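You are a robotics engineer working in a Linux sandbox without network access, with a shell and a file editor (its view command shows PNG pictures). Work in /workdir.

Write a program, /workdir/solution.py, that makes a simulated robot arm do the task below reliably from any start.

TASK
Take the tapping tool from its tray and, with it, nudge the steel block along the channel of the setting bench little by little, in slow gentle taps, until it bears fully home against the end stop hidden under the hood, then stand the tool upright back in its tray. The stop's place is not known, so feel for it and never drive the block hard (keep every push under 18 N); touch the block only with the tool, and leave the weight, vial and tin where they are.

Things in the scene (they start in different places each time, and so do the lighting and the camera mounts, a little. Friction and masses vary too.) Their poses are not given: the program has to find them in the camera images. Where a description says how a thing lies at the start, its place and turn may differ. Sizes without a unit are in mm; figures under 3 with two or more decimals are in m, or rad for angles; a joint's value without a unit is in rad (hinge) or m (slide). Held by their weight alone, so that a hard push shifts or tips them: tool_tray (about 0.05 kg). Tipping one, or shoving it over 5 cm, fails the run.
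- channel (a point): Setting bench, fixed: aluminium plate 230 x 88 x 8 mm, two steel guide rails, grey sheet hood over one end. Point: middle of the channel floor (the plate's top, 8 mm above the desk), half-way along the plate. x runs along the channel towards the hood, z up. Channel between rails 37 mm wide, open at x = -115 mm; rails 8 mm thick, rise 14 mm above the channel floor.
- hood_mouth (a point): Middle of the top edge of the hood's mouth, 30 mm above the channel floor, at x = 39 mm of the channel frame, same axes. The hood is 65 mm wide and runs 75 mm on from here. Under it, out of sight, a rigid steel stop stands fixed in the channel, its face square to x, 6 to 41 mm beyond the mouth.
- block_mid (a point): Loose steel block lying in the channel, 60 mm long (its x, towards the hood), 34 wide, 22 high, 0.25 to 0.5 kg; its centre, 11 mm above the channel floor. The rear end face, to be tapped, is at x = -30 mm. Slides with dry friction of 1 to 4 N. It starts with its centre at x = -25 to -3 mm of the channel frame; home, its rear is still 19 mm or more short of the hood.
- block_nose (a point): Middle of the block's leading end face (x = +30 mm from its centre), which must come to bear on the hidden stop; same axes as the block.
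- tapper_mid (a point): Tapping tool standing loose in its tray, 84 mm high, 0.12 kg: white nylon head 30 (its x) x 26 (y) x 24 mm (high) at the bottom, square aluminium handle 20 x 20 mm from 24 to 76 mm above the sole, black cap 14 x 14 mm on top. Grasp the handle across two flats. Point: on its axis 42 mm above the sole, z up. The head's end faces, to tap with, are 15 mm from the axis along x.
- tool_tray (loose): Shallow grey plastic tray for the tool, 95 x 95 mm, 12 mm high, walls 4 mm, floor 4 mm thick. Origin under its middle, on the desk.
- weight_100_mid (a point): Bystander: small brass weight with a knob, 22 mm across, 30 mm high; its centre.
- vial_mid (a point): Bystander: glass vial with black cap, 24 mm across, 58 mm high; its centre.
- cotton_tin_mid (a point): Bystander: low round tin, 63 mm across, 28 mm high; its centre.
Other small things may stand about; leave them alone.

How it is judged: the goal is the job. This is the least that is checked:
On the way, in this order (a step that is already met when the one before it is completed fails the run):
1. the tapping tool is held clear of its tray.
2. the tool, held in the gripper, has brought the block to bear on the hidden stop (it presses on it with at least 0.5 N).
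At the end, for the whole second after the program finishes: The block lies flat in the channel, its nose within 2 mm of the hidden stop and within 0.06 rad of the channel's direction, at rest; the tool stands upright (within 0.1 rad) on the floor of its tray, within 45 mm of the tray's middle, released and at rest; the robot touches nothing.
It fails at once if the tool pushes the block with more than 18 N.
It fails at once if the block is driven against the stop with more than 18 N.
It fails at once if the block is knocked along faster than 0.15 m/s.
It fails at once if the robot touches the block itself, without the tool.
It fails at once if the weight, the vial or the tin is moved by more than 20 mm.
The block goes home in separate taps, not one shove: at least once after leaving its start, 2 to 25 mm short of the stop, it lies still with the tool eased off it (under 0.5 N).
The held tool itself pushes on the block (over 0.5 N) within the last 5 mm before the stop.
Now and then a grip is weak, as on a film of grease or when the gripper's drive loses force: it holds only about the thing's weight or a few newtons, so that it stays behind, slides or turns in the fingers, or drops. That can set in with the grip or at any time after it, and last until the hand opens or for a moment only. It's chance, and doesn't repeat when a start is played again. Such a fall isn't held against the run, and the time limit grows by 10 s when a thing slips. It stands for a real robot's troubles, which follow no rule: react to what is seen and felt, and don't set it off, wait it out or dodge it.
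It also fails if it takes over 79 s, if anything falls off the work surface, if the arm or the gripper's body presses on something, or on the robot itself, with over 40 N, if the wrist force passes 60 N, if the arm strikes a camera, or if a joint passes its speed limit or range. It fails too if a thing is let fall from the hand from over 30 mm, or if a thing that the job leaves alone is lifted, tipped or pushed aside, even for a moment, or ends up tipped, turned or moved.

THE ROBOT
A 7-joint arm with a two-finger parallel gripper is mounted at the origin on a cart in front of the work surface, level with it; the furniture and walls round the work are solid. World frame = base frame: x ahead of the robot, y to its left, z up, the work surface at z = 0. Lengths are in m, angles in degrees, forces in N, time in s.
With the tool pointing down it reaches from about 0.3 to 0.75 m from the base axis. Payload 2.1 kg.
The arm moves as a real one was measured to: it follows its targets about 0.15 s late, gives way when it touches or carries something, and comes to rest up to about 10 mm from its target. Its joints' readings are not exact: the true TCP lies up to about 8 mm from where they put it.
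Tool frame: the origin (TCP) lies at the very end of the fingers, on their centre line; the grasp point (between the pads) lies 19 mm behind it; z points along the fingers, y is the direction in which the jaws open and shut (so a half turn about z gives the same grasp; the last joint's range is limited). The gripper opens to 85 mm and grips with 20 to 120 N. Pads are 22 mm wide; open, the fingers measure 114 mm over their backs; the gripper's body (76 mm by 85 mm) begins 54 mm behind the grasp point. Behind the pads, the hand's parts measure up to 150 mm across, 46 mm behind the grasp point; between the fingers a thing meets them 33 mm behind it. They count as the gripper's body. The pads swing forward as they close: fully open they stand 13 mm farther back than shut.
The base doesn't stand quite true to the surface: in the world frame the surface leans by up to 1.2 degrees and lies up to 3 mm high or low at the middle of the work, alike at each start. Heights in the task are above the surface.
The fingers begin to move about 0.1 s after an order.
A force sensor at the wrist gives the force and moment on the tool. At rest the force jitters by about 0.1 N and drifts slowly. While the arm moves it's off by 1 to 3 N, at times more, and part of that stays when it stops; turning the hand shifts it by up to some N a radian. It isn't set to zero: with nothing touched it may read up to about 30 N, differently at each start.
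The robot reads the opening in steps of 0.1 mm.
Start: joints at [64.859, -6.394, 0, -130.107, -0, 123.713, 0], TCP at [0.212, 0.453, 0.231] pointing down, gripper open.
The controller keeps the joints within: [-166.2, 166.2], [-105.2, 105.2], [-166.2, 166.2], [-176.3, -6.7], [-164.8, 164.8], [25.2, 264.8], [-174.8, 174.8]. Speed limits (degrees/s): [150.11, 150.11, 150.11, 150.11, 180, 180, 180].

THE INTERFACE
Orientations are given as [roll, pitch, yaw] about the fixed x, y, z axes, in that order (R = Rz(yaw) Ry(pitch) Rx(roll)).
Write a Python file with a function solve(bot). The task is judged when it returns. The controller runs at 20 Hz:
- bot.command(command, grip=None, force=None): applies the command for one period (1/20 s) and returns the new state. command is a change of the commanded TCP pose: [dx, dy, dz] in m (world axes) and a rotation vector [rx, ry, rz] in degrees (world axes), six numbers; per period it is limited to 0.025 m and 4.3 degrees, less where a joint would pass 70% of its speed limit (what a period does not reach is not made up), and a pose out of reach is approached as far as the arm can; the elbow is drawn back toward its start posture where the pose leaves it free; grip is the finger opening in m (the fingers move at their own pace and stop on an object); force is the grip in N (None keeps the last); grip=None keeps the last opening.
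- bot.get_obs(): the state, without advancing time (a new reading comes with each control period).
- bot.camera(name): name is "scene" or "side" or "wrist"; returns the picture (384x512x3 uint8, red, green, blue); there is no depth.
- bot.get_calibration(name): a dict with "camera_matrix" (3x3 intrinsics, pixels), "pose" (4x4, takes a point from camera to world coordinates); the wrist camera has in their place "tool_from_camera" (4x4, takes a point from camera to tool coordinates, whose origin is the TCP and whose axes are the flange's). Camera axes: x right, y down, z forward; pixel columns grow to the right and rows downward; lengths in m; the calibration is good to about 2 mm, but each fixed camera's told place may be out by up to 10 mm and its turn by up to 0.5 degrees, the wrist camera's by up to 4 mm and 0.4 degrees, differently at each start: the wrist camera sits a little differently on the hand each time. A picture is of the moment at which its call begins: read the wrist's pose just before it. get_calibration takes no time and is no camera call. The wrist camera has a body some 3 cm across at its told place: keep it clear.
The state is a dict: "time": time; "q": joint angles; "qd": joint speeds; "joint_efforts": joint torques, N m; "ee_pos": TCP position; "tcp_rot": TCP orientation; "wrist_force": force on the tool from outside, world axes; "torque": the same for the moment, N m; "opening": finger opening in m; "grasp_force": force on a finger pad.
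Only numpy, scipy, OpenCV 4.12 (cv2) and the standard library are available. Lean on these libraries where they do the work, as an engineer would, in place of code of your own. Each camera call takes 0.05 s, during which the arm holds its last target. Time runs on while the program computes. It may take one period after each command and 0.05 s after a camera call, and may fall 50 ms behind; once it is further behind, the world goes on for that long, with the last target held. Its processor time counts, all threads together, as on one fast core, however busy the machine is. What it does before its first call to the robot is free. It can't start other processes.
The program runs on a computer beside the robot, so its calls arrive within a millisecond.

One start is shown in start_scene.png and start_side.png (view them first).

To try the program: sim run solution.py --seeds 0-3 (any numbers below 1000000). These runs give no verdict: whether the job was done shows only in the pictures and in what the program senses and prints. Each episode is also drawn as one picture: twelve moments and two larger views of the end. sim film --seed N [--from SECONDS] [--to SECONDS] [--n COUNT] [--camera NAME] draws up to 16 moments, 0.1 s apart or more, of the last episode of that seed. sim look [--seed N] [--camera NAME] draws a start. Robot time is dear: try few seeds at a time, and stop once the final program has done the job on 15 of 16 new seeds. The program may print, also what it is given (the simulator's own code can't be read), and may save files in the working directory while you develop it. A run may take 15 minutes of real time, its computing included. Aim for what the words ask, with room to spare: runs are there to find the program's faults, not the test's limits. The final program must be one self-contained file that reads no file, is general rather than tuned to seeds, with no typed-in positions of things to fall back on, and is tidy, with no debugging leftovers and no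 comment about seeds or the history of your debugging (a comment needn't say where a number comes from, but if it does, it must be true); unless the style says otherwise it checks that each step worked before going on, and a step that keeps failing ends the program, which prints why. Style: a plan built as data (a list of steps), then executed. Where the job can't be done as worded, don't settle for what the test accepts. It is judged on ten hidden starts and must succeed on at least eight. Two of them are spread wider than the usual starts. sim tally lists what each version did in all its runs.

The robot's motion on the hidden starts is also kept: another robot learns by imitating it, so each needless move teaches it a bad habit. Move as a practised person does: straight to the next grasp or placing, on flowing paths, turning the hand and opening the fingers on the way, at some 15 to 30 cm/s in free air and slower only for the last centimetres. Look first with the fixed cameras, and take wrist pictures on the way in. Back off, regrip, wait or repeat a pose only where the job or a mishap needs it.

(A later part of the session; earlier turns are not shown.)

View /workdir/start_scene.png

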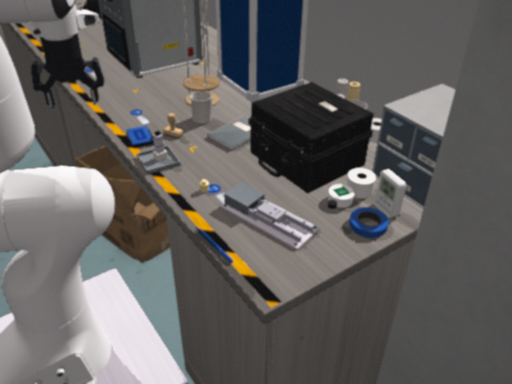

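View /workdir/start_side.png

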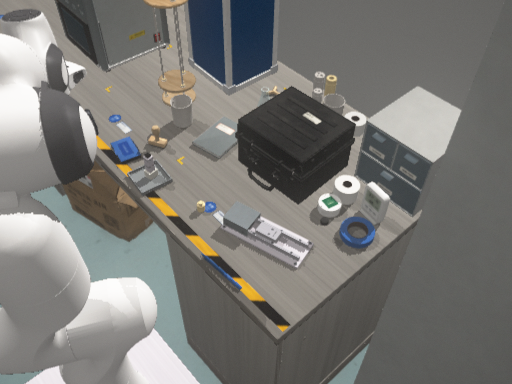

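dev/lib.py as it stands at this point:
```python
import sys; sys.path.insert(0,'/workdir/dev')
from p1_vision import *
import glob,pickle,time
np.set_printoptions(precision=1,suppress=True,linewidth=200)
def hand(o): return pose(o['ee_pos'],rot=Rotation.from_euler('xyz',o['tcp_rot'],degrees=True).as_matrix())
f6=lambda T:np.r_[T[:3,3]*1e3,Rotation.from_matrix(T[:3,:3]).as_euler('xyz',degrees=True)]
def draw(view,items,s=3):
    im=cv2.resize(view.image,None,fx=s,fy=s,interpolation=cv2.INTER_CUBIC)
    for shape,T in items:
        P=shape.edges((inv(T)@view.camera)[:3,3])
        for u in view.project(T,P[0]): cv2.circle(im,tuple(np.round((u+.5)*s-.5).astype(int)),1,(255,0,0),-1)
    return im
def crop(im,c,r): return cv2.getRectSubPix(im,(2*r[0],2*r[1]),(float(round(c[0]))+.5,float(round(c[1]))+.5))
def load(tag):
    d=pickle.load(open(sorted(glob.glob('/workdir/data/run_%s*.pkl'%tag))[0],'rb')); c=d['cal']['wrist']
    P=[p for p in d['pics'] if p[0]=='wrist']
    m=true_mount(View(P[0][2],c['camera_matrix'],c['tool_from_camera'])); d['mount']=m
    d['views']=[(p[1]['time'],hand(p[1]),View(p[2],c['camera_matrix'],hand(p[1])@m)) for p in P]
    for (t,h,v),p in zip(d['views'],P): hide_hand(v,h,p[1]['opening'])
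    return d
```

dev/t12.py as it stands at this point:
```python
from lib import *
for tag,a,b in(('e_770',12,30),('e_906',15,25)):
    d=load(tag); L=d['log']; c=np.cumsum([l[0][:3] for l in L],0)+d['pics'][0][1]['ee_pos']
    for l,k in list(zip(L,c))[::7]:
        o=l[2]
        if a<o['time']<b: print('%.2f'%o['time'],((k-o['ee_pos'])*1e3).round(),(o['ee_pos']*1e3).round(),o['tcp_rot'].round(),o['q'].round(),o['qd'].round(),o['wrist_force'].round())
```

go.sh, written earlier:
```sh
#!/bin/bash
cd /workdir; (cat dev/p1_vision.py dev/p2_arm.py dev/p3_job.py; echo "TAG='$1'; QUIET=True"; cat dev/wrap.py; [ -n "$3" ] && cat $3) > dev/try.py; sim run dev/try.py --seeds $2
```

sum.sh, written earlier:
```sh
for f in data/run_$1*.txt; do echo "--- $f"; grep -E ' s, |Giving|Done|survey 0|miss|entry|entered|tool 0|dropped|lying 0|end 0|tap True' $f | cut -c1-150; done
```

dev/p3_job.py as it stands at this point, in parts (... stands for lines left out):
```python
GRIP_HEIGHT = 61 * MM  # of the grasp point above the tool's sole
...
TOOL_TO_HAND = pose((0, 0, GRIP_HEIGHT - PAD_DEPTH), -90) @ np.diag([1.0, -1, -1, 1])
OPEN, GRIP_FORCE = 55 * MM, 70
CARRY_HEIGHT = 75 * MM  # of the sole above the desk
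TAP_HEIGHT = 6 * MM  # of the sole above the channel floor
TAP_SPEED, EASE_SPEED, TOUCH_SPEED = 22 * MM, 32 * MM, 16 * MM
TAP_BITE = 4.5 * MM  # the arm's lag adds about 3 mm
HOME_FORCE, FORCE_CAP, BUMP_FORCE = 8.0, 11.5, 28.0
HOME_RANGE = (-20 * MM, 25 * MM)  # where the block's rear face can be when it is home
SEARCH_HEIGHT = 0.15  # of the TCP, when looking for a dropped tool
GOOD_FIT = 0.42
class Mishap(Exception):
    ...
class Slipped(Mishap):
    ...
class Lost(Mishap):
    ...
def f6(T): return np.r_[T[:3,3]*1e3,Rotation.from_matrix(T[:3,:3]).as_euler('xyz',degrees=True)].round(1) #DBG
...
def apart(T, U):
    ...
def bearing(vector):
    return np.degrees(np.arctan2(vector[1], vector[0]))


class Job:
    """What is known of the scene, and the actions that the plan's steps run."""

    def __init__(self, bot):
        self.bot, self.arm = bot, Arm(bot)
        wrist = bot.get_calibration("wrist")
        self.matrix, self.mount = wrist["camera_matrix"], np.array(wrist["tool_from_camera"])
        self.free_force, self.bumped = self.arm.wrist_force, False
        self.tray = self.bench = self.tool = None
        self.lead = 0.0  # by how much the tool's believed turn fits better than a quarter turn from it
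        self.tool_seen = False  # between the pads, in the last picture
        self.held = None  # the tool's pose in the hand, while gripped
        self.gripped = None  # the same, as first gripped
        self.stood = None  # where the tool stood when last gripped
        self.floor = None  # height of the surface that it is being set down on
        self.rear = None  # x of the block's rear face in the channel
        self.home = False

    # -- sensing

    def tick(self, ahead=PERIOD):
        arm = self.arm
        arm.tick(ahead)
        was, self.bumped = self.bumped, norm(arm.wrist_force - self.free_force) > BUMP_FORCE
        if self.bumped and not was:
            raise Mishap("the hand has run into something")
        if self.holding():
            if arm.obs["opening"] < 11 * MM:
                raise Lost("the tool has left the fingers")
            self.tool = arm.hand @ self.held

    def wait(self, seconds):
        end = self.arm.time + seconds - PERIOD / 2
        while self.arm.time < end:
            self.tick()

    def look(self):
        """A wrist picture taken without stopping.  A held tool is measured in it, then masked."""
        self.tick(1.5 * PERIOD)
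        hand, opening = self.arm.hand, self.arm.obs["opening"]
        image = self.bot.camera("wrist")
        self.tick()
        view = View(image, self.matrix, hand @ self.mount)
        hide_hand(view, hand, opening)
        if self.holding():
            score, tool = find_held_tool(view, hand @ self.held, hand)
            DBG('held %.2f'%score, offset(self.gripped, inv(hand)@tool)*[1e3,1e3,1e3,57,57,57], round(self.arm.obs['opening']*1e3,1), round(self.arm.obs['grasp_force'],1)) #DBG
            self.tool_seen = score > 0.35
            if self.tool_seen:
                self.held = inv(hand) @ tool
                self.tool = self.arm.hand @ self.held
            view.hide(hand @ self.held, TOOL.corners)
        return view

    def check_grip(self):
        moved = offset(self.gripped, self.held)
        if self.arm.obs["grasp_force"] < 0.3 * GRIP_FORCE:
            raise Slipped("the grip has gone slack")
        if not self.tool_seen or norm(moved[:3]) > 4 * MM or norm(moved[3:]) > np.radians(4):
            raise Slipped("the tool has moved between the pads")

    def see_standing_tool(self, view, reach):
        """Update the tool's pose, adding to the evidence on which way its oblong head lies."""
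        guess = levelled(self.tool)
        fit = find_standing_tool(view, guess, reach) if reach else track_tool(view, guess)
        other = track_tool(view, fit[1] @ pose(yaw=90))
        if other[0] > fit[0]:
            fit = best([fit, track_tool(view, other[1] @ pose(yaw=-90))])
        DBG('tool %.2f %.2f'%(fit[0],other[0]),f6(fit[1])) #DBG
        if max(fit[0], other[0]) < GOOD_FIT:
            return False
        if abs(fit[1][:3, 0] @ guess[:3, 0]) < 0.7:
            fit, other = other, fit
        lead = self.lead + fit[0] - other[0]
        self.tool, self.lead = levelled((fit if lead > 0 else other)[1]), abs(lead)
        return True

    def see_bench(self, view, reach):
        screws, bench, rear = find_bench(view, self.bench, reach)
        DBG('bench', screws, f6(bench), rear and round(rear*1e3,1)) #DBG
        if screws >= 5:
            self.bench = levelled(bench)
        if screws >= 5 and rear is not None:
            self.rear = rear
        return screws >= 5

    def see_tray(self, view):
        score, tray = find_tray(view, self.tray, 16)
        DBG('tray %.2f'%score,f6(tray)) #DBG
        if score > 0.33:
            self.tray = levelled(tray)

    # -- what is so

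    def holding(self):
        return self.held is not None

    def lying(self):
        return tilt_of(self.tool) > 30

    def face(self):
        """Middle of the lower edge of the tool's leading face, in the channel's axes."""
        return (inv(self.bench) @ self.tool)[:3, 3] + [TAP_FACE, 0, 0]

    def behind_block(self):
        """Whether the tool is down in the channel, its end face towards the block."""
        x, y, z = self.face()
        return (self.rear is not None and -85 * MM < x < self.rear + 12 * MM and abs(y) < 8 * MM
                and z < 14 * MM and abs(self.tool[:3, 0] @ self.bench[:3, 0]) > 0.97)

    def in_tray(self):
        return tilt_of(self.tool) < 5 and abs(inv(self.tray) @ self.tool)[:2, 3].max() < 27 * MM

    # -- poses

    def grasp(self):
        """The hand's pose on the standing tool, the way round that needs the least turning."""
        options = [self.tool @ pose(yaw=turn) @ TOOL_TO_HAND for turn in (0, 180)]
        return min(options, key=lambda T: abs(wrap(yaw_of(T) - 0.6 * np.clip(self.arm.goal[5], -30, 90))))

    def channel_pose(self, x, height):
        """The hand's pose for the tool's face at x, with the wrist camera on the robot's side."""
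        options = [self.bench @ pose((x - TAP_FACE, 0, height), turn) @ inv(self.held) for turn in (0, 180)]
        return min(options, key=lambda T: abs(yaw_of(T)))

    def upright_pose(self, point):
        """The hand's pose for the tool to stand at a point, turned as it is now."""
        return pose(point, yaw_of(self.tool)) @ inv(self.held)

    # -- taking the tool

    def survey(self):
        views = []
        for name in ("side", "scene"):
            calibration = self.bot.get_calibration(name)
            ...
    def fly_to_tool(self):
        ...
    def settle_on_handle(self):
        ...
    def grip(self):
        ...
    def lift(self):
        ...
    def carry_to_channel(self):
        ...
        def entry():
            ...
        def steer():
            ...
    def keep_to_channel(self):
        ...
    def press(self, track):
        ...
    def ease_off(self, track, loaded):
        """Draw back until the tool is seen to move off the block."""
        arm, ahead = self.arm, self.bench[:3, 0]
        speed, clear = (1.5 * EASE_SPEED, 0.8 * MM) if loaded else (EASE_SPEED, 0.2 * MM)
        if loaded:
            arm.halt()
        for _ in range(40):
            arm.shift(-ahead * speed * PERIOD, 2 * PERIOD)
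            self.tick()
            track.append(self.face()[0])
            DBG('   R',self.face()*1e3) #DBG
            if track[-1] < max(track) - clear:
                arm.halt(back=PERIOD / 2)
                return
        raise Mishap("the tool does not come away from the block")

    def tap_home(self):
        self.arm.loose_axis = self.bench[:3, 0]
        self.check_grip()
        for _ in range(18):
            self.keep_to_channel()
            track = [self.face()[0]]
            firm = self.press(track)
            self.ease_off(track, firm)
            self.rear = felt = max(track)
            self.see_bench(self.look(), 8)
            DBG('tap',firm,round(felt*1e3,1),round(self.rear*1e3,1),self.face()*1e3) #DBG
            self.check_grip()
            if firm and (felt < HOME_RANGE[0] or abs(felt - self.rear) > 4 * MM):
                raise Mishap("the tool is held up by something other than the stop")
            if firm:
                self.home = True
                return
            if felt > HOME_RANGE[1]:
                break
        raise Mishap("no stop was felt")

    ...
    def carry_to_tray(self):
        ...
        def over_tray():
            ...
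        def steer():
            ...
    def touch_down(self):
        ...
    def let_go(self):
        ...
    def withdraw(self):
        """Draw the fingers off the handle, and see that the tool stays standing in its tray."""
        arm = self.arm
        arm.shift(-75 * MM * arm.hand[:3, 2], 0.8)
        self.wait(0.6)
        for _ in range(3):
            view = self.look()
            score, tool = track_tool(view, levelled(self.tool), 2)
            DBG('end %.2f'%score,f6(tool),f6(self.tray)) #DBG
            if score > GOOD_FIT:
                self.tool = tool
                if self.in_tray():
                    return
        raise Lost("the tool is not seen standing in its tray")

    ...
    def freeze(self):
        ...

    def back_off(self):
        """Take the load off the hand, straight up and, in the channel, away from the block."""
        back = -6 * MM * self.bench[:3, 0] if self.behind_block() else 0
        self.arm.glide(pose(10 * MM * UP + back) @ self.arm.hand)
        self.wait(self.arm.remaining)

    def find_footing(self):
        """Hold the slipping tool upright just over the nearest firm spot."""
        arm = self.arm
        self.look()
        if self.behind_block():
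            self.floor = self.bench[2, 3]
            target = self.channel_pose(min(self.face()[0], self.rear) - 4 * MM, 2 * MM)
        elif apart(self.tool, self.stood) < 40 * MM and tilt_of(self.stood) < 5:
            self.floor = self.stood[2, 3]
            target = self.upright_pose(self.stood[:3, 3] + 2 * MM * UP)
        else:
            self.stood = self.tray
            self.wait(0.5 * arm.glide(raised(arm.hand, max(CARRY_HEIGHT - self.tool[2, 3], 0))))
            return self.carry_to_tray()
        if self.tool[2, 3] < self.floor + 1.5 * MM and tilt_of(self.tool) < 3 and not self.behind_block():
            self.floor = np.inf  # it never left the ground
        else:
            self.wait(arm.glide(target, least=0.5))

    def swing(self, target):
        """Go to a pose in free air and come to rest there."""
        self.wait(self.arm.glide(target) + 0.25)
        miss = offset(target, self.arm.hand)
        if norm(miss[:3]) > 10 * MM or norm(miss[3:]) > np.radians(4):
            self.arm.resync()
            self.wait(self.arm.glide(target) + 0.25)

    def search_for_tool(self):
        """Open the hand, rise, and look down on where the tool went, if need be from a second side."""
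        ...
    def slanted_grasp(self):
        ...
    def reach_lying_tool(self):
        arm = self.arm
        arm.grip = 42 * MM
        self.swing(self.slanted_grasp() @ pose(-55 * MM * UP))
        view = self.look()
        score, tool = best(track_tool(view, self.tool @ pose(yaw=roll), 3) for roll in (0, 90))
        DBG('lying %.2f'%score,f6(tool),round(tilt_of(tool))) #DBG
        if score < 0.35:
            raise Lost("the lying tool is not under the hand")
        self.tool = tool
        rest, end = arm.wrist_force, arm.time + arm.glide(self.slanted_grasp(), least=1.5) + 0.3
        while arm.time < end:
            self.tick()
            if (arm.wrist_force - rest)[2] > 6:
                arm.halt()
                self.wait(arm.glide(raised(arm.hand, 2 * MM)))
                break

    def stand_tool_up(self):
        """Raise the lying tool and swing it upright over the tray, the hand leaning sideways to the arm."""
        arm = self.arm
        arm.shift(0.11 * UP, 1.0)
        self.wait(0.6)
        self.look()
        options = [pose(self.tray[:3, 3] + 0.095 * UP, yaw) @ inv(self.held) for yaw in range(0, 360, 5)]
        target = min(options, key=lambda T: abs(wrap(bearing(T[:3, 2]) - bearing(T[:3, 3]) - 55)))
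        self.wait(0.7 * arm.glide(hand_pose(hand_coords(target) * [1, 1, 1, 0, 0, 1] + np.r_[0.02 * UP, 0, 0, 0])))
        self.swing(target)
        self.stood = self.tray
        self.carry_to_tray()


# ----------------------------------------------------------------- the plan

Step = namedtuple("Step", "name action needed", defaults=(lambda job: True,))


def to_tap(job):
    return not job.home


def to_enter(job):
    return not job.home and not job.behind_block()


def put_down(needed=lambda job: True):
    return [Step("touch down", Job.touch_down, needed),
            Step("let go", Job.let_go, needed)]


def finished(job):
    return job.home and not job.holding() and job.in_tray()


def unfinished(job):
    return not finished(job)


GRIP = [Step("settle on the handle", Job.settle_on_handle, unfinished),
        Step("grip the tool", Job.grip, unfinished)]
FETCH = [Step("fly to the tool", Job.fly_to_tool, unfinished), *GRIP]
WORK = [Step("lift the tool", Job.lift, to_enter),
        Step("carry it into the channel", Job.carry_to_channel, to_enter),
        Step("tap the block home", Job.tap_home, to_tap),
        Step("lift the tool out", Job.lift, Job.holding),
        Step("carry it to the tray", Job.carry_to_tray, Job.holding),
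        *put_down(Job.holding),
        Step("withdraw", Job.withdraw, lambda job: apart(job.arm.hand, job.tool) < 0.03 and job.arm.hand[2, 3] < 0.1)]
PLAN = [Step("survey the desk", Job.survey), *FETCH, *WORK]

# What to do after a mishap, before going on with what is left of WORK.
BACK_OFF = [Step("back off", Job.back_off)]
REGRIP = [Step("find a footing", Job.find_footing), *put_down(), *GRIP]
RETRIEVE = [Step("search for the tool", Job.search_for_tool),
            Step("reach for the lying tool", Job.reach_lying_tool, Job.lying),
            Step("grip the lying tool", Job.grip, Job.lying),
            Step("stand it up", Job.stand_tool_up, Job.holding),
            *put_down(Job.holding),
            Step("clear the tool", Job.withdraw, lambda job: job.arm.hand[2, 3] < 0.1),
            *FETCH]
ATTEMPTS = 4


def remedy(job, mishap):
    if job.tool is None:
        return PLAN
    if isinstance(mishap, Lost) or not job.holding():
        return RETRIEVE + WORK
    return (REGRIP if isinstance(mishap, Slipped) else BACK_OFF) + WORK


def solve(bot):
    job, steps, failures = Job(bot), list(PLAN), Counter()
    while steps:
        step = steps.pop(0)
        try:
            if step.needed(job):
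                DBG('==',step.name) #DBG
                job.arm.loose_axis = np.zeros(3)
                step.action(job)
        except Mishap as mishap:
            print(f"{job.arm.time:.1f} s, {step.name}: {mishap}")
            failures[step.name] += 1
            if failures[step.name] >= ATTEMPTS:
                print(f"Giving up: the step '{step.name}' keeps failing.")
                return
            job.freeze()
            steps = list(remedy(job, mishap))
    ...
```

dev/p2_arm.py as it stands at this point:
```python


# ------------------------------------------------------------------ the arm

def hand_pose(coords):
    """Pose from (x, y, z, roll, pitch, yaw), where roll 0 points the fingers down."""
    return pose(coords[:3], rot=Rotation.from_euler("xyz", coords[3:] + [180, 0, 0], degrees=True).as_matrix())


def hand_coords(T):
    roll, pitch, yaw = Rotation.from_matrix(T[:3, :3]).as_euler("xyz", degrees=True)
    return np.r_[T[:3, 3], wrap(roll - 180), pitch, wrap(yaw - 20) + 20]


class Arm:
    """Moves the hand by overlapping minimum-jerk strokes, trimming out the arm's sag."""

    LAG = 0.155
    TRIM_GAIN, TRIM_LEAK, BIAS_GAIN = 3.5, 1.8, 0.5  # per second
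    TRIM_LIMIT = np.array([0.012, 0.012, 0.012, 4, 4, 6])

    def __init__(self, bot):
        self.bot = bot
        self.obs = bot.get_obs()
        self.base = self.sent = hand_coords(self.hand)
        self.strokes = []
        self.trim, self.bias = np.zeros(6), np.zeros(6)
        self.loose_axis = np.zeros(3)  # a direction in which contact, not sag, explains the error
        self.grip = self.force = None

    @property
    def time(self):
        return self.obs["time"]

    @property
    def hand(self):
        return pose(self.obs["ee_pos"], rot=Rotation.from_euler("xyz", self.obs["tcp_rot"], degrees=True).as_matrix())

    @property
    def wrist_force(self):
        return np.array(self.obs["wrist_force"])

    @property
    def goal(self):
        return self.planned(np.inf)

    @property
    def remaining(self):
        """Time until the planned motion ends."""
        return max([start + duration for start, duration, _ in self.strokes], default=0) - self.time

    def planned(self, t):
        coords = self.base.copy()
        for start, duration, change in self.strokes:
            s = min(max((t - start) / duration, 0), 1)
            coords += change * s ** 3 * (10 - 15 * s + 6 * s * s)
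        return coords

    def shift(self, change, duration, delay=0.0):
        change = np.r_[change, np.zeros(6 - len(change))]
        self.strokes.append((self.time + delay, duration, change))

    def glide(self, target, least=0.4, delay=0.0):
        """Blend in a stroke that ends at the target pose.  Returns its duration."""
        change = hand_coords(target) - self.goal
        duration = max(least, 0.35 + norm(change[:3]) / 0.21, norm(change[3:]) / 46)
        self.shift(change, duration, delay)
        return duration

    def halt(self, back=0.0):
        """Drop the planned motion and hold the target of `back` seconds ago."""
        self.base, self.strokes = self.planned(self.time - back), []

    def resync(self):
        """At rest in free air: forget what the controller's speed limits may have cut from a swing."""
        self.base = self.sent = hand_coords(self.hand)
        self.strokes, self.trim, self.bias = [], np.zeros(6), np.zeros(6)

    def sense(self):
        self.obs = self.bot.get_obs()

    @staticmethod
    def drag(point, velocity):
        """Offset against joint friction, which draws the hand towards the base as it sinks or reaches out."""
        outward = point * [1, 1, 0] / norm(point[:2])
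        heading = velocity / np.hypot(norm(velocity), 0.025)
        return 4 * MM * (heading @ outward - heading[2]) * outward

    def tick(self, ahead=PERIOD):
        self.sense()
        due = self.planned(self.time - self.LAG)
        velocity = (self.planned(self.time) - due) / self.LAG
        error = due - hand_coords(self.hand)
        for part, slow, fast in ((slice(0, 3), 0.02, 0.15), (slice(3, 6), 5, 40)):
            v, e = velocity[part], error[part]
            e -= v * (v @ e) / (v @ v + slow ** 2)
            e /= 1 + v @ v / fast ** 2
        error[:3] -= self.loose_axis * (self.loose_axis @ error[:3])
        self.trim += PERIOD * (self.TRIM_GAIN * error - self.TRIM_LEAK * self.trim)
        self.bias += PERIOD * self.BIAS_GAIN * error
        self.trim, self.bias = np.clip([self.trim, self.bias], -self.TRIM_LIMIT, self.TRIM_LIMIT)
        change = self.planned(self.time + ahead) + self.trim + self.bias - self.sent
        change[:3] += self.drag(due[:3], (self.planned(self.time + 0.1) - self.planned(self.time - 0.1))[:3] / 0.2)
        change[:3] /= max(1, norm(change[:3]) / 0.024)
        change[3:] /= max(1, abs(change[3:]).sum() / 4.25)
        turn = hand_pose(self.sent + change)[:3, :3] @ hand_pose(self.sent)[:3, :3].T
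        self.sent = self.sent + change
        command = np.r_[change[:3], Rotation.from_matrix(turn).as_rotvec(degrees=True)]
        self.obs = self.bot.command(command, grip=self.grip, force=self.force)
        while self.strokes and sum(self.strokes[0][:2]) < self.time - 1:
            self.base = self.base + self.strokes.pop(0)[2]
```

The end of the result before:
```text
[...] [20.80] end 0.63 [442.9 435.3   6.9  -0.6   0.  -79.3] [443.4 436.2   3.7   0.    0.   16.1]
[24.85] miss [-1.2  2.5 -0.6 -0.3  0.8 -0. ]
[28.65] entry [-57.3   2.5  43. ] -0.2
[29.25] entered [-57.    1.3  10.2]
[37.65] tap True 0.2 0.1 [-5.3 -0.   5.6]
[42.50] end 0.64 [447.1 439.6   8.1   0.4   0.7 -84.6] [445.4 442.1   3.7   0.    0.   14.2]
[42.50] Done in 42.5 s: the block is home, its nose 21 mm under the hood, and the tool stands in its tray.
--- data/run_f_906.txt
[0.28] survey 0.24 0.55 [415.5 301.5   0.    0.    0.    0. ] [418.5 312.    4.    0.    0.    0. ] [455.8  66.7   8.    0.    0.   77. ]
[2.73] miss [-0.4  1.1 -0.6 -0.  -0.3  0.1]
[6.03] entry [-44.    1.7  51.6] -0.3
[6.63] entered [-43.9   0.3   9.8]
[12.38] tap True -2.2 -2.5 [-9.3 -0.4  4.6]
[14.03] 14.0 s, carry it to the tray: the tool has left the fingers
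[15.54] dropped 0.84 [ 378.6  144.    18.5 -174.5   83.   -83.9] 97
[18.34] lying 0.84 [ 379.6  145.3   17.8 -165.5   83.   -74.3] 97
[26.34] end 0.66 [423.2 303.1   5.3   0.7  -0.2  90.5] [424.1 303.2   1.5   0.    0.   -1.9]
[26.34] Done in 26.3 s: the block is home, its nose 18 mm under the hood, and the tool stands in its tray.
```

```bash
cd /workdir; cat > dev/t12.py <<'E'
from lib import *
for tag,a,b,k in(('f_712',10.5,13,3),('f_770',12,25,8),('f_703',22,31,8)):
    d=load(tag); L=d['log']; c=np.cumsum([l[0][:3] for l in L],0)+d['pics'][0][1]['ee_pos']
    for l,k in list(zip(L,c))[::k]:
        o=l[2]
        if a<o['time']<b: print('%.2f'%o['time'],((k-o['ee_pos'])*1e3).round(),(o['ee_pos']*1e3).round(),o['tcp_rot'].round(),o['q'].round(),o['qd'].round(),o['wrist_force'].round(),round(o['opening']*1e3))
    print()
E
python3 dev/t12.py; sim film --seed 13 --from 10 --to 23 --n 12 --camera scene
```

View /workdir/pics/part_0_13.png

```text
10.60 [ 2. -2.  2.] [390.  37.  52.] [179.  33. -84.] [  -0.    7.  -10. -148.   48.  132.   34.] [-5.  0.  3. -1. -0.  0.  0.] [-2. -3.  3.] 42
10.75 [ 2. -0.  2.] [390.  35.  52.] [179.  33. -85.] [  -1.    7.   -9. -148.   48.  132.   34.] [-4.  0.  3.  0.  0. -0. -0.] [-2. -3.  3.] 42
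10.90 [3. 1. 1.] [390.  36.  52.] [179.  34. -85.] [  -1.    7.   -9. -148.   48.  132.   34.] [-4.  0.  5. -0. -0. -0. -0.] [-2. -3.  3.] 42
11.05 [ 3.  2. -5.] [390.  38.  52.] [179.  34. -84.] [  -2.    7.   -8. -148.   48.  133.   34.] [-3. -0.  6. -0.  1.  2. -0.] [-2. -3.  3.] 42
11.20 [  2.   2. -11.] [390.  42.  50.] [180.  34. -84.] [  -2.    7.   -7. -148.   48.  133.   34.] [-2.  2.  7. -3.  6.  5. -2.] [-2. -2.  4.] 42
11.35 [  3.   2. -15.] [387.  46.  44.] [180.  34. -84.] [  -3.    7.   -6. -149.   49.  134.   34.] [-2.  8.  7. -2. 11.  7. -9.] [-2. -3.  3.] 42
11.50 [  5.   3. -14.] [385.  50.  34.] [180.  34. -84.] [  -3.    9.   -5. -149.   51.  135.   32.] [ -2.  11.   8.   0.  12.   8. -10.] [-2. -3.  4.] 42
11.65 [  7.   3. -11.] [382.  54.  23.] [179.  34. -84.] [  -3.   11.   -4. -149.   53.  136.   31.] [-2. 10.  8.  0. 11.  8. -9.] [-2. -3.  3.] 42
11.80 [ 8.  2. -8.] [381.  59.  15.] [179.  34. -84.] [  -3.   12.   -3. -149.   54.  137.   29.] [-2.  7.  7.  1.  9.  6. -6.] [-2. -3.  3.] 42
11.95 [ 7.  1. -6.] [382.  62.  11.] [180.  34. -84.] [  -4.   13.   -2. -148.   55.  138.   29.] [-5. -1.  2. -0.  1. -1. -0.] [-7. -7. 16.] 42
12.10 [ 2.  1. -7.] [382.  62.  11.] [180.  34. -84.] [  -5.   13.   -1. -148.   56.  138.   29.] [-5. -0.  4. -1.  2.  0. -2.] [-6. -6. 15.] 42
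12.25 [ 1.  1. -3.] [382.  62.  11.] [180.  34. -84.] [  -5.   13.   -1. -148.   56.  138.   29.] [-3. -0.  3. -0. -0.  0.  0.] [-5. -6. 15.] 42
12.40 [ 3.  2. -2.] [382.  62.  11.] [180.  34. -84.] [  -6.   13.   -0. -148.   56.  138.   29.] [-2. -0.  2. -0. -0.  0.  0.] [-6. -7. 13.] 42
12.55 [ 7.  3. -1.] [377.  61.  12.] [180.  34. -84.] [  -6.   12.   -0. -149.   55.  138.   29.] [ -4.  -9.   1. -10.  -6.  -1.  -0.] [-17. -10.  21.] 29
12.70 [3. 0. 4.] [380.  63.  15.] [-180.   34.  -83.] [  -6.   12.    0. -149.   55.  138.   29.] [ 0.  0.  7.  2. -0.  2.  2.] [-1. -3.  3.] 35
12.85 [ 0. -5. 27.] [382.  67.  17.] [-180.   34.  -83.] [  -6.   12.    1. -149.   55.  138.   29.] [ 0. -4.  0.  1. -6.  0. 10.] [-2. -2.  2.] 57

12.15 [ 3. -0. -2.] [464.   2.  35.] [180.  31. -84.] [ -12.   18.    0. -134.   41.  132.   38.] [-3.  0.  4. -2.  0.  3. -1.] [ 0. 16.  5.] 42
12.55 [ 4. -1. -1.] [463.   3.  34.] [180.  31. -84.] [ -13.   18.    1. -134.   41.  133.   38.] [-3.  0.  3. -0. -0.  1.  0.] [ 0. 16.  5.] 42
13.00 [ 2. -2. -2.] [464.   4.  35.] [-180.   31.  -84.] [ -14.   18.    2. -134.   41.  133.   38.] [-2. -0.  2. -0. -0.  0. -0.] [ 0. 16.  4.] 18
13.40 [-3. -2. 31.] [465.   3.  37.] [-180.   31.  -83.] [ -15.   17.    3. -134.   41.  133.   38.] [-1. -7.  1. -0. -5. -0.  3.] [-0. 16.  2.] 18
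13.85 [-13.  -1.  18.] [471.   3. 123.] [-179.   31.  -83.] [ -16.    6.    3. -134.   36.  125.   46.] [ -3. -22.  -0.  -0.  -9. -22.  14.] [ 1. 16.  5.] 18
14.25 [-2.  5.  5.] [463.   4. 141.] [180.  31. -83.] [ -16.    4.    3. -134.   34.  122.   48.] [-0. -0.  1.  0. -3. -1.  0.] [ 0. 16.  3.] 18
14.65 [-2. 11.  2.] [464.  24. 147.] [180.  29. -77.] [ -15.    4.    5. -133.   31.  120.   47.] [  8.   0.   6.   5. -12.  -5.  -4.] [ 0. 16.  3.] 18
15.05 [-1. 17.  1.] [461.  68. 149.] [-180.   26.  -61.] [ -11.    5.    8. -130.   25.  118.   43.] [ 14.   7.  10.  12. -21.  -7. -15.] [ 0. 15.  3.] 18
15.45 [-1. 19.  3.] [459. 136. 153.] [-179.   22.  -35.] [  -4.    8.   13. -124.   15.  115.   36.] [ 20.   6.  12.  13. -25.  -5. -24.] [ 0. 17.  4.] 18
15.85 [ 2. 21.  3.] [453. 214. 159.] [-179.   17.   -6.] [   5.   10.   17. -119.    6.  115.   25.] [ 22.   7.   9.  12. -22.   0. -30.] [-0. 17.  4.] 18
16.25 [ 7. 23.  1.] [447. 290. 167.] [-180.   12.   23.] [  13.   13.   20. -114.   -2.  115.   11.] [ 19.   7.   5.  12. -18.   0. -40.] [-2. 17.  3.] 18
16.65 [10. 23.  0.] [444. 356. 172.] [-180.    8.   52.] [  19.   16.   21. -110.   -8.  117.   -8.] [ 12.   6.   2.   7. -10.  11. -54.] [-2. 18.  4.] 18
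17.05 [ 1. 17. -2.] [451. 406. 173.] [-180.    2.   79.] [  22.   17.   22. -110.   -9.  124.  -31.] [ -0.   0.  -0.  -8.  11.  33. -60.] [-1. 17.  4.] 18
17.45 [-5.  5.  8.] [450. 439. 157.] [-178.  -18.   93.] [  16.   16.   25. -118.   14.  142.  -64.] [ -33.   -6.   23.  -27.  102.   36. -115.] [-2. 16.  3.] 18
17.85 [ 1. 15. 11.] [443. 433. 153.] [-180.  -43.   99.] [  -1.   17.   36. -126.   57.  144. -113.] [ -36.   14.   16.   -7.   85.  -23. -105.] [-3. 14.  4.] 18
18.30 [4. 9. 6.] [447. 448. 157.] [178. -61. 103.] [  -7.   24.   38. -123.   73.  134. -135.] [ 0.  4.  2.  7.  4. -2. -2.] [-1. 15.  2.] 18
18.80 [  5.   3. -19.] [439. 443. 118.] [-180.  -60.  102.] [  -5.   28.   36. -124.   73.  137. -137.] [ 8. 11. -6. -0.  0. 12. -8.] [-1. 15.  4.] 18
19.20 [ 9.  5. -5.] [439. 440.  79.] [179. -57. 102.] [  -2.   32.   33. -123.   74.  140. -141.] [ 5.  8. -5.  5.  4.  1. -7.] [-1. 16.  3.] 18
19.60 [ 5.  7. -3.] [443. 440.  70.] [179. -58. 102.] [  -1.   33.   32. -122.   75.  140. -142.] [ 4.  2. -3.  2.  1. -0. -0.] [-1. 15.  3.] 18
20.00 [ 2.  3. -3.] [443. 441.  65.] [179. -57. 102.] [   0.   33.   31. -121.   76.  140. -143.] [ 2.  1. -4. -0.  2.  0. -3.] [-1. 15.  4.] 32
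20.40 [  1. -16.  20.] [444. 435.  60.] [179. -58. 102.] [   1.   34.   30. -121.   76.  139. -144.] [-0. -2. -8. -0. -0. -9. -0.] [-2. 15.  3.] 55
20.85 [-15.  -5.   6.] [462. 386. 100.] [176. -59. 104.] [  -2.   26.   26. -125.   74.  132. -143.] [ -3. -16.  -4. -10.  -6. -10.   5.] [-1. 14.  5.] 55
21.25 [ 0.  5. 10.] [447. 388. 106.] [-180.  -55.  102.] [  -1.   23.   26. -126.   70.  132. -137.] [ 18. -13.  -1.   1. -29.  22.  43.] [-0. 14.  2.] 55
21.80 [7. 5. 5.] [439. 427. 139.] [-180.  -24.  103.] [  20.   15.   19. -122.   30.  143.  -89.] [ 33.  -0. -20.  13. -85.   0.  86.] [-1. 16.  5.] 55
22.20 [14. -6. -3.] [437. 441. 145.] [180.  -6. 102.] [  34.   18.   11. -114.    2.  135.  -60.] [ 16.  10. -17.  13. -25. -15.  28.] [-2. 17.  5.] 55
22.60 [-4.  6. 10.] [449. 434. 138.] [-180.   -1.   87.] [  38.   20.    6. -110.   -1.  131.  -43.] [12.  0. -8.  3. -0. -0. 65.] [-1. 16.  6.] 55
23.00 [-6.  3.  9.] [448. 435. 141.] [180.  -1.  58.] [  43.   20.    2. -110.   -1.  131.  -13.] [ 10.  -3. -11.  -3.   2.  -0.  79.] [-1. 17.  4.] 55
23.55 [  7.  14. -20.] [441. 431. 121.] [179.  -1.  20.] [  48.   20.   -3. -112.   -0.  134.   25.] [ 5. 14. -6. -2.  2. 15. 43.] [-1. 17.  6.] 55
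24.00 [ 7. 15. -4.] [445. 433.  61.] [180.  -1.  11.] [  48.   27.   -4. -112.    1.  140.   32.] [ 0. 10.  0.  2.  3.  7.  6.] [-1. 17.  4.] 55
24.40 [ 3. 12.  2.] [446. 435.  50.] [180.  -1.  10.] [  48.   29.   -4. -112.    2.  141.   33.] [ 0. -0. -0.  0.  0. -0.  0.] [-1. 17.  5.] 55
24.80 [ 3. 12.  2.] [446. 435.  50.] [180.  -1.  10.] [  48.   29.   -4. -112.    2.  141.   33.] [ 0.  0.  0.  0. -0.  0.  0.] [-1. 17.  5.] 55

22.23 [-32.   4. -42.] [321. 323.  48.] [180. -40.  -1.] [  51.    7.    4. -151.  -96.  147.  145.] [-0.  7. -4.  3. -9.  0.  2.] [ 4.  4. -2.] 42
22.62 [-32.   5. -40.] [336. 327.  24.] [180. -40.  -1.] [  51.   13.    3. -148. -101.  147.  149.] [ -0.  16.  -3.  11. -11.  -0.  11.] [ 5.  4. -2.] 42
23.02 [-39.   0. -30.] [346. 328.  10.] [180. -40.  -1.] [  51.   16.    2. -146. -103.  147.  152.] [ 0.  1. -1. -0. -4.  1.  3.] [ 5.  4. -2.] 42
23.43 [-38.   1. -29.] [346. 328.  10.] [-180.  -40.   -1.] [  51.   16.    2. -146. -104.  147.  152.] [ 0.  0. -0. -0.  0.  0.  0.] [ 5.  4. -2.] 42
23.88 [-39.   0. -28.] [347. 328.  10.] [-180.  -40.   -1.] [  51.   16.    2. -146. -104.  147.  152.] [ 0. -0.  0.  0.  0. -0.  0.] [3. 3. 1.] 18
24.27 [-41.  -6.  10.] [347. 332.  16.] [-179.  -40.   -2.] [  51.   15.    1. -146. -103.  148.  151.] [ -0. -14.  -2.  -1.  16.   6. -20.] [ 5.  4. -4.] 18
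24.73 [-47. -13. -12.] [350. 334. 102.] [-179.  -40.   -2.] [  51.    0.    1. -151.  -87.  149.  132.] [ -0. -30.   0. -14.  30.  -0. -35.] [ 5.  4. -2.] 18
25.12 [-30.  -2. -20.] [346. 328. 119.] [-179.  -37.   -5.] [  51.   -3.    1. -152.  -75.  149.  123.] [ -0.  -0.  -0.  10.  50.  -8. -24.] [ 4.  4. -4.] 18
25.52 [-29.   1. -29.] [371. 332. 141.] [-179.  -30.  -24.] [  51.   -1.    1. -143.  -49.  140.  114.] [  0.  16.  -2.  33.  67. -28. -12.] [ 4.  4. -4.] 18
25.93 [-32.   1. -22.] [402. 337. 153.] [-180.  -20.  -47.] [  49.    5.   -2. -129.  -27.  130.  113.] [ -8.  11.  -6.  28.  47. -20.   0.] [ 5.  5. -4.] 18
26.32 [-37.   3. -24.] [423. 341. 170.] [180. -10. -69.] [  46.    8.   -4. -122.  -10.  125.  118.] [-8.  2. -4.  8. 35. -1. 23.] [ 6.  4. -3.] 18
26.73 [-40.  -2. -23.] [433. 347. 166.] [177.   4. -88.] [  41.    8.   -5. -123.    8.  131.  120.] [-16.  -7.  -0. -25.  71.  40. -34.] [ 5.  4. -2.] 18
27.12 [-36.   2. -17.] [428. 339. 154.] [173.  32. -95.] [  35.    4.   -6. -136.   52.  140.   82.] [ -15.   -1.   -6.  -21.  121.   -1. -123.] [ 5.  3. -2.] 18
27.52 [-26.   9. -12.] [425. 339. 151.] [171.  58. -96.] [  27.    8.   -8. -139.   84.  123.   44.] [-13.  17.  -0.   7.  26. -30. -36.] [ 4.  3. -4.] 18
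27.93 [-34.  -1. -22.] [430. 345. 158.] [173.  65. -93.] [  23.   12.   -7. -137.   86.  116.   39.] [-13.   9.   3.  -0.   2. -12. -14.] [ 5.  4. -3.] 18
28.32 [-35.  -3. -16.] [430. 343. 153.] [177.  69. -90.] [  20.   13.   -5. -138.   91.  113.   32.] [ -8.  -0.   6.  -6.  10.  -2. -13.] [ 4.  4. -3.] 18
28.82 [-31.  -2. -46.] [430. 345. 152.] [178.  70. -90.] [  17.   14.   -2. -138.   92.  113.   30.] [-3.  7.  3.  0.  1.  0. -7.] [ 5.  4. -2.] 18
29.32 [-27.  -1. -39.] [428. 344.  92.] [178.  69. -90.] [  15.   23.   -0. -136.   94.  114.   24.] [ -4.  17.   5.   9.   3.   1. -11.] [ 5.  4. -3.] 18
29.73 [-31.  -3. -28.] [431. 344.  71.] [179.  69. -89.] [  13.   26.    2. -134.   94.  115.   22.] [-6. -0.  6.  0.  0.  4. -1.] [ 5.  4. -3.] 18
30.12 [-33.  -3. -31.] [431. 344.  67.] [179.  69. -90.] [  11.   27.    4. -134.   94.  116.   21.] [-5.  2.  5.  0.  0.  2. -2.] [ 5.  4. -3.] 18
30.52 [-34.  -3. -34.] [430. 343.  64.] [179.  69. -90.] [   9.   27.    6. -134.   94.  117.   21.] [-5.  2.  4. -0. -0.  2. -3.] [ 5.  4. -1.] 39
30.93 [-38. -29. -14.] [433. 332.  58.] [179.  69. -89.] [   7.   28.    7. -134.   93.  117.   20.] [-14.  -1.  -0.   0. -15.   0.  -0.] [ 5.  5. -2.] 55

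picture: /workdir/pics/part_1_13.png
```

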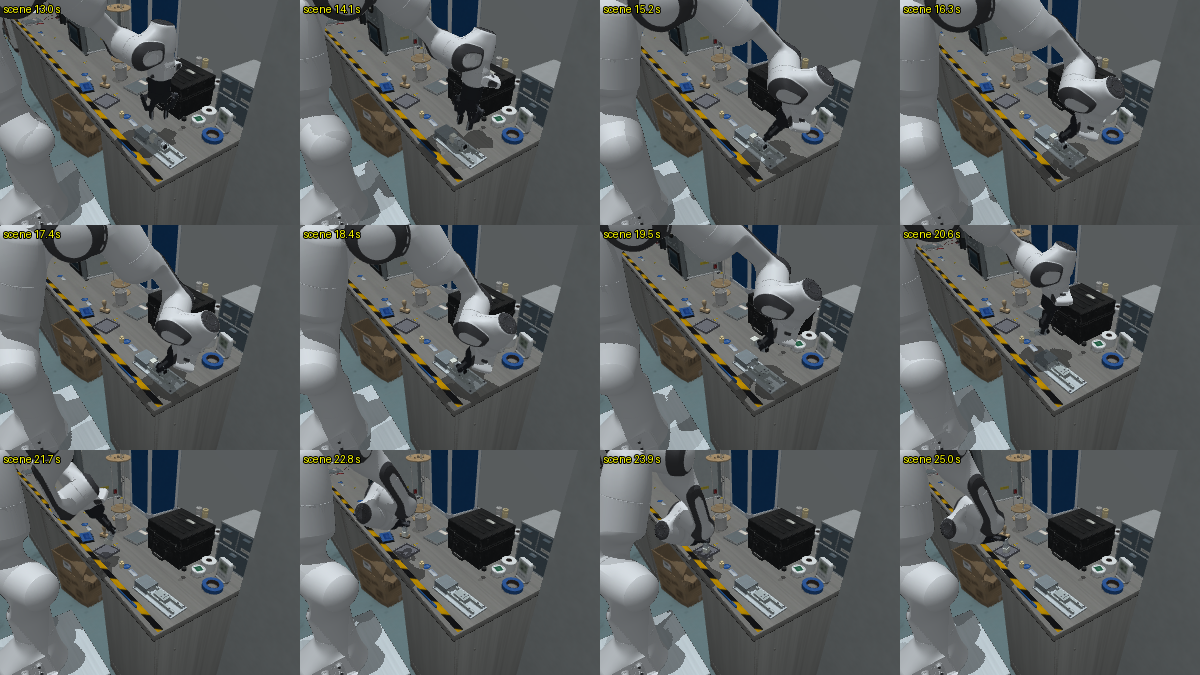

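```bash
cd /workdir; python3 - <<'E'
s=open('dev/p3_job.py').read()
s=s.replace('''                arm.halt()
                self.wait(arm.glide(raised(arm.hand, 2 * MM)))
                break
''','''                arm.resync()
                self.wait(arm.glide(raised(arm.hand, 5 * MM)) + 0.25)
                break
''').replace("arm.grip = 42 * MM","arm.grip = 38 * MM")
a=s.index("    def find_footing"); b=s.index("    def swing")
s=s[:a]+'''    def find_footing(self):
        """Hold the slipping tool just over the nearest firm spot."""
        arm = self.arm
        self.look()
        if self.behind_block():
            self.floor = self.bench[2, 3]
            self.wait(arm.glide(self.channel_pose(min(self.face()[0], self.rear) - 4 * MM, 2 * MM), least=0.5))
        elif apart(self.tool, self.stood) < 50 * MM:
            self.floor = self.stood[2, 3]
            if self.tool[2, 3] < self.floor + 1.5 * MM:
                self.floor = np.inf  # it never left the ground
                return
            target = raised(self.stood, 2 * MM) @ inv(self.held)
            if apart(target, arm.hand) > 5 * MM:
                self.wait(arm.glide(raised(target, max((arm.hand - target)[2, 3], 0))))
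            self.wait(arm.glide(target, least=0.5))
        elif self.lying():
            self.stand_tool_up()
        else:
            self.stood = self.tray
            self.wait(0.5 * arm.glide(raised(arm.hand, max(CARRY_HEIGHT - self.tool[2, 3], 0))))
            self.carry_to_tray()

'''+s[b:]
s=s.replace('''        """Raise the lying tool and swing it upright over the tray, the hand leaning sideways to the arm."""
        arm = self.arm
        arm.shift(0.11 * UP, 1.0)
        self.wait(0.6)
        self.look()
''','''        """Swing the lying tool upright over the tray, the hand leaning sideways to the arm."""
        arm = self.arm
        arm.shift(35 * MM * UP, 0.6)
''')
s=s.replace('''        self.wait(0.7 * arm.glide(hand_pose(hand_coords(target) * [1, 1, 1, 0, 0, 1] + np.r_[0.02 * UP, 0, 0, 0])))
        self.swing(target)
''','''        self.wait(0.7 * arm.glide(hand_pose(hand_coords(raised(target, 0.02)) * [1, 1, 1, 0, 0, 1])))
        self.swing(target, least=2.0)
''')
s=s.replace('''def swing(self, target):''','''def swing(self, target, least=0.4):''').replace('''        self.wait(self.arm.glide(target) + 0.25)
        miss''','''        self.wait(self.arm.glide(target, least) + 0.25)
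        miss''')
a=s.index("    def upright_pose"); b=s.index("    # -- taking the tool")
s=s[:a]+s[b:]
s=s.replace('''    def face(self):''','''    def slanted(self):
        """Whether the tool is held as it was picked up lying."""
        return self.holding() and self.gripped[2, 2] > -0.8

    def face(self):''')
s=s.replace('''            self.rear = felt = max(track)
            self.see_bench(self.look(), 8)
''','''            self.rear = felt = max(track)
            self.see_bench(self.look(), 8)
            self.rear = max(self.rear, felt - 1 * MM)
''').replace("abs(felt - self.rear) > 4 * MM","self.rear - felt > 4 * MM")
a=s.index("# ----------------------------------------------------------------- the plan"); b=s.index("def solve")
s=s[:a]+'''# ----------------------------------------------------------------- the plan

# A step is skipped unless its test holds; an action that fails its own checks raises a Mishap.
Step = namedtuple("Step", "name action needed", defaults=(lambda job: True,))


def to_fetch(job):
    return not (job.home and job.in_tray())


def to_enter(job):
    return not job.home and not job.behind_block()


def to_tap(job):
    return not job.home


def to_clear(job):
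    return norm(job.arm.hand[:3, 3] - apply(job.tool, (0, 0, GRIP_HEIGHT))) < 45 * MM


GRIP = [
    Step("settle on the handle", Job.settle_on_handle, to_fetch),
    Step("grip the tool", Job.grip, to_fetch),
]
FETCH = [Step("fly to the tool", Job.fly_to_tool, to_fetch), *GRIP]
PUT_DOWN = [
    Step("touch down", Job.touch_down, Job.holding),
    Step("let go", Job.let_go, Job.holding),
]
WORK = [
    Step("lift the tool", Job.lift, to_enter),
    Step("carry it into the channel", Job.carry_to_channel, to_enter),
    Step("tap the block home", Job.tap_home, to_tap),
    Step("lift the tool out", Job.lift, Job.holding),
    Step("carry it to the tray", Job.carry_to_tray, Job.holding),
    *PUT_DOWN,
    Step("withdraw", Job.withdraw, to_clear),
]
PLAN = [Step("survey the desk", Job.survey), *FETCH, *WORK]

# After a mishap, these lead back to WORK.
BACK_OFF = [Step("back off", Job.back_off)]
SET_DOWN = [Step("find a footing", Job.find_footing), *PUT_DOWN]
RETRIEVE = [
    Step("search for the tool", Job.search_for_tool),
    Step("reach for the lying tool", Job.reach_lying_tool, Job.lying),
    Step("grip the lying tool", Job.grip, Job.lying),
    Step("lift the lying tool", Job.lift, Job.holding),
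    Step("stand it up", Job.stand_tool_up, Job.holding),
    *PUT_DOWN,
    Step("draw back from it", Job.withdraw, to_clear),
    *FETCH,
]
ATTEMPTS = 4


def remedy(job, mishap):
    """The steps that finish the job from where a mishap has left it."""
    if job.tool is None:
        return PLAN
    if isinstance(mishap, Lost) or not job.holding():
        return RETRIEVE + WORK
    if job.slanted():
        return SET_DOWN + RETRIEVE + WORK
    return (SET_DOWN + GRIP if isinstance(mishap, Slipped) else BACK_OFF) + WORK


'''+s[b:]
s=s.replace('''        arm.shift(-75 * MM * arm.hand[:3, 2], 0.8)
''','''        arm.glide(raised(arm.hand @ pose(-65 * MM * UP), 12 * MM), least=0.8)
''') if False else s
open('dev/p3_job.py','w').write(s)
s=open('dev/p2_arm.py').read()
s=s.replace('"""At rest in free air: forget what the controller\'s speed limits may have cut from a swing."""','"""Plan afresh from where the hand is, as after a swing that the joints\' speed limits cut short."""')
open('dev/p2_arm.py','w').write(s)
E
cat > dev/inj_weak.py <<'E'

_tick=Arm.tick; ST={}
def mark(name,f):
    def g(self):
        ST.setdefault(name,[]).append(self.arm.time); ST['k']=int(abs(self.free_force[0])*1e3); f(self)
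    return g
for L in (WORK,PLAN):
    for i,s in enumerate(L): L[i]=s._replace(action=mark(s.name,s.action))
# (step, delay, real opening or None, reported force)
MODES=[('lift the tool',0.0,0.0206,70),('tap the block home',1.6,0.0206,70),('carry it into the channel',0.1,None,5),('lift the tool out',0.0,0.0206,70),('carry it to the tray',0.1,None,5),('tap the block home',2.0,0.0202,5)]
KEYS={113:0,709:1,855:2,35:3,130:4,813:5}
def tick(self,ahead=PERIOD):
    g=self.grip; on=False
    if 'k' in ST and not ST.get('over'):
        m=MODES[KEYS.get(ST['k']%1000,ST['k']%6)]
        on=m[0] in ST and self.time>=ST[m[0]][0]+m[1]
        if on and g: ST['over']=True; on=False
        if on and m[2]: self.grip=m[2]
    _tick(self,ahead); self.grip=g
    if on: self.obs=dict(self.obs,grasp_force=m[3])
Arm.tick=tick
E
dev/go.sh g 1,5-9 dev/inj_weak.py | grep -v drawn; bash dev/sum.sh g; for f in data/run_[c-g]_*.txt; do grep '   P' $f | awk '{print $NF}' | sort -n | awk '{a[NR]=$1}END{printf "%s/%s ",a[int(NR*.5)],a[int(NR*.85)]}'; done
```

```text
seed 1: ran (22.77 s, 0.17 s of it while the program computed)
  peaks (forces smoothed over 0.04 s; joint_speed as a share of its limit): {'wrist_N': 9.17, 'joint_speed': 0.34}
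  printed:
    /workdir/data/run_g_113 [21.48] Done in 21.5 s: the block is home, its nose 17 mm under the hood, and the tool stands in its tray.
seed 5: ran (22.44 s, 0.09 s of it while the program computed)
  peaks (forces smoothed over 0.04 s; joint_speed as a share of its limit): {'wrist_N': 8.79, 'joint_speed': 0.35}
  printed:
    /workdir/data/run_g_709 [21.14] Done in 21.1 s: the block is home, its nose 11 mm under the hood, and the tool stands in its tray.
seed 6: ran (26.0 s, 0.15 s of it while the program computed)
  peaks (forces smoothed over 0.04 s; joint_speed as a share of its limit): {'wrist_N': 23.15, 'joint_speed': 0.43}
  printed:
    /workdir/data/run_g_855 [24.70] Done in 24.7 s: the block is home, its nose 42 mm under the hood, and the tool stands in its tray.
seed 7: ran (46.61 s, 1.71 s of it while the program computed)
  peaks (forces smoothed over 0.04 s; joint_speed as a share of its limit): {'wrist_N': 12.98, 'joint_speed': 0.47}
  printed:
    /workdir/data/run_g_035 [45.31] Done in 45.3 s: the block is home, its nose 17 mm under the hood, and the tool stands in its tray.
seed 8: ran (28.28 s, 0.13 s of it while the program computed)
  peaks (forces smoothed over 0.04 s; joint_speed as a share of its limit): {'wrist_N': 23.3, 'joint_speed': 0.33}
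  printed:
    /workdir/data/run_g_130 [26.98] Done in 27.0 s: the block is home, its nose 38 mm under the hood, and the tool stands in its tray.
seed 9: ran (21.19 s, 0.14 s of it while the program computed)
  peaks (forces smoothed over 0.04 s; joint_speed as a share of its limit): {'wrist_N': 9.53, 'joint_speed': 0.36}
  printed:
    /workdir/data/run_g_813 [19.89] Done in 19.9 s: the block is home, its nose 11 mm under the hood, and the tool stands in its tray.
6 run
--- data/run_g_035.txt
[0.23] survey 0.32 0.52 [436.5 277.5   0.    0.    0.    0. ] [433.5 288.    4.    0.    0.    0. ] [450.2  32.3   8.    0.    0.   78.5]
[2.73] miss [-0.6  1.4 -0.5  0.2 -0.2 -1.6]
[6.28] entry [-46.4   3.   45.5] -0.25
[6.88] entered [-45.7   0.   11. ]
[9.12] 9.1 s, tap the block home: the tool has moved between the pads
[10.82] miss [ 2.5  1.2 -2.7 -0.3  2.5  0.1]
[11.18] 11.2 s, grip the tool: the hand has run into something
[12.49] dropped 0.55 [458.2 -19.4   3.3  -0.1  -0.3  79.3] 0
[14.39] miss [ 0.7  0.7 -1.7 -0.3 -0.2 -0. ]
[14.74] 14.7 s, grip the tool: the hand has run into something
[16.82] dropped 0.51 [458.1 -21.3   2.2  -0.1  -0.3  79.9] 0
[18.72] miss [ 0.7  1.2 -1.5 -0.3 -0.2 -0.9]
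[19.37] 19.4 s, tap the block home: the grip has gone slack
[22.42] miss [ 3.2 -0.2  1.6 -0.   0.6  0.2]
[27.57] tap True -3.3 -4.3 [-7.1 -0.9  5.5]
[27.57] 27.6 s, tap the block home: the grip has gone slack
[30.07] miss [ 3.  -0.5  0.2 -0.2 -0.1  0.1]
[32.22] tap True -3.9 -4.2 [-8.3  0.6  4.3]
[32.72] 32.7 s, lift the tool out: the tool has moved between the pads
[34.32] 34.3 s, settle on the handle: the tool is not under the hand
[36.11] dropped 0.54 [456.1  -2.1   2.8  -0.9   0.  -15.1] 1
[40.46] miss [ 0.3  0.4  0.9 -0.4 -0.  -2.8]
[45.31] end 0.70 [450.7 276.9   4.6  -0.5  -0.8  74. ] [450.5 278.8   1.2   0.    0.    1.3]
[45.31] Done in 45.3 s: the block is home, its nose 17 mm under the hood, and the tool stands in its tray.
--- data/run_g_113.txt
[0.33] survey 0.31 0.43 [486. 399.   0.   0.   0.   0.] [492.  394.5   4.    0.    0.    0. ] [525.9 197.7   8.    0.   -0.  107.2]
[2.83] miss [ 0.4  1.6  0.2  0.3  0.2 -1.4]
[3.88] 3.9 s, lift the tool: the tool has moved between the pads
[6.08] miss [ 1.3  0.1 -1.  -0.9  0.2 -0. ]
[9.28] entry [-52.4   3.   38.1] -0.15
[9.88] entered [-50.2   1.4  10.1]
[17.23] tap True -3.8 -4.1 [-8.8  1.7  4.5]
[21.48] end 0.65 [492.7 407.2   7.    0.8   0.4 -72.7] [493.1 409.    3.6   0.    0.   -1.9]
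[21.48] Done in 21.5 s: the block is home, its nose 17 mm under the hood, and the tool stands in its tray.
--- data/run_g_130.txt
[0.28] survey 0.29 0.50 [463.5 421.5   0.    0.    0.    0. ] [457.5 423.    4.    0.    0.    0. ] [484.  169.5   8.    0.    0.  101.1]
[2.68] miss [ 0.8 -0.6 -0.5  0.3  0.1 -0.3]
[3.48] 3.5 s, lift the tool: the grip has gone slack
[4.43] miss [0.5 0.5 1.9 0.1 0.1 0.1]
[8.03] entry [-63.6   2.8  26.5] 0.05
[8.63] entered [-61.3   1.7  11.2]
[19.73] tap True 16.6 16.6 [11.9 -1.   5.6]
[20.58] 20.6 s, carry it to the tray: the grip has gone slack
[22.68] miss [-0.  -0.2  1.  -0.9 -0.5  0.3]
[26.98] end 0.66 [470.2 438.    8.2   0.6   0.7 -79. ] [468.2 436.9   4.4   0.    0.   -3.5]
[26.98] Done in 27.0 s: the block is home, its nose 38 mm under the hood, and the tool stands in its tray.
--- data/run_g_709.txt
[0.24] survey 0.35 0.54 [457.5 435.    0.    0.    0.   15. ] [469.5 426.    4.    0.    0.    0. ] [466.1 185.3   8.    0.    0.   82.4]
[2.69] miss [ 1.   0.8  0.1  0.2  0.1 -1.3]
[6.14] entry [-58.9   3.1  53.9] -0.3
[6.74] entered [-58.9   1.8  10.5]
[9.04] 9.0 s, tap the block home: the tool has moved between the pads
[11.54] miss [ 1.3  0.3  3.  -0.4 -0.2 -0.2]
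[16.99] tap True -9.2 -9.8 [-11.8   2.2   4.6]
[21.14] end 0.67 [469.1 436.2   5.6   0.3   0.8 -98.7] [467.8 437.2   3.1   0.    0.   13.9]
[21.14] Done in 21.1 s: the block is home, its nose 11 mm under the hood, and the tool stands in its tray.
--- data/run_g_813.txt
[0.29] survey 0.34 0.44 [486.  406.5   0.    0.    0.    0. ] [481.5 397.5   4.    0.    0.    0. ] [505.6  40.5   8.    0.   -0.  107.8]
[2.79] miss [ 0.7  0.3  0.2  0.3  0.2 -1.7]
[6.44] entry [-44.    2.3  33.4] -0.1
[7.04] entered [-46.1   0.5  10.8]
[7.04] 7.0 s, tap the block home: the tool has moved between the pads
[9.09] miss [-1.7 -0.8  2.2 -0.   0.1 -0.2]
[15.24] tap True -9.5 -10.3 [-13.4   1.6   5.8]
[19.89] end 0.66 [499.5 396.3   8.9   0.4   0.6 -72.6] [498.9 399.4   3.9   0.    0.    2.7]
[19.89] Done in 19.9 s: the block is home, its nose 11 mm under the hood, and the tool stands in its tray.
--- data/run_g_855.txt
[0.30] survey 0.33 0.54 [450.  316.5   0.    0.    0.    7.5] [465.  316.5   4.    0.    0.    0. ] [536.5 105.1   8.    0.   -0.   84.6]
[3.25] miss [ 0.3  0.1 -1.1 -0.5  0.1  0.2]
[4.70] 4.7 s, carry it into the channel: the grip has gone slack
[7.10] miss [-0.7 -0.8  2.9  0.3 -0.3 -0.1]
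[10.25] entry [-47.9   2.9  40. ] -0.2
[10.85] entered [-48.4   0.1  10.9]
[20.85] tap True 20.5 20.5 [15.9  0.5  5.7]
[24.70] end 0.67 [454.4 310.1   5.4  -0.5  -0.6  84.3] [453.5 311.6   2.6   0.    0.    9.5]
[24.70] Done in 24.7 s: the block is home, its nose 42 mm under the hood, and the tool stands in its tray.
-0.2/0.4 0.3/1.3 0.1/0.6 0.4/1.0 0.1/1.0 0.2/0.9 0.3/1.1 0.2/0.7 / 0.4/1.4 0.3/1.3 / 0.1/1.0 0.3/1.2 / 0.2/0.7 0.1/0.9 0.1/0.9 0.2/1.2 0.1/0.7 0.2/0.9 0.3/1.0 0.1/0.9
```

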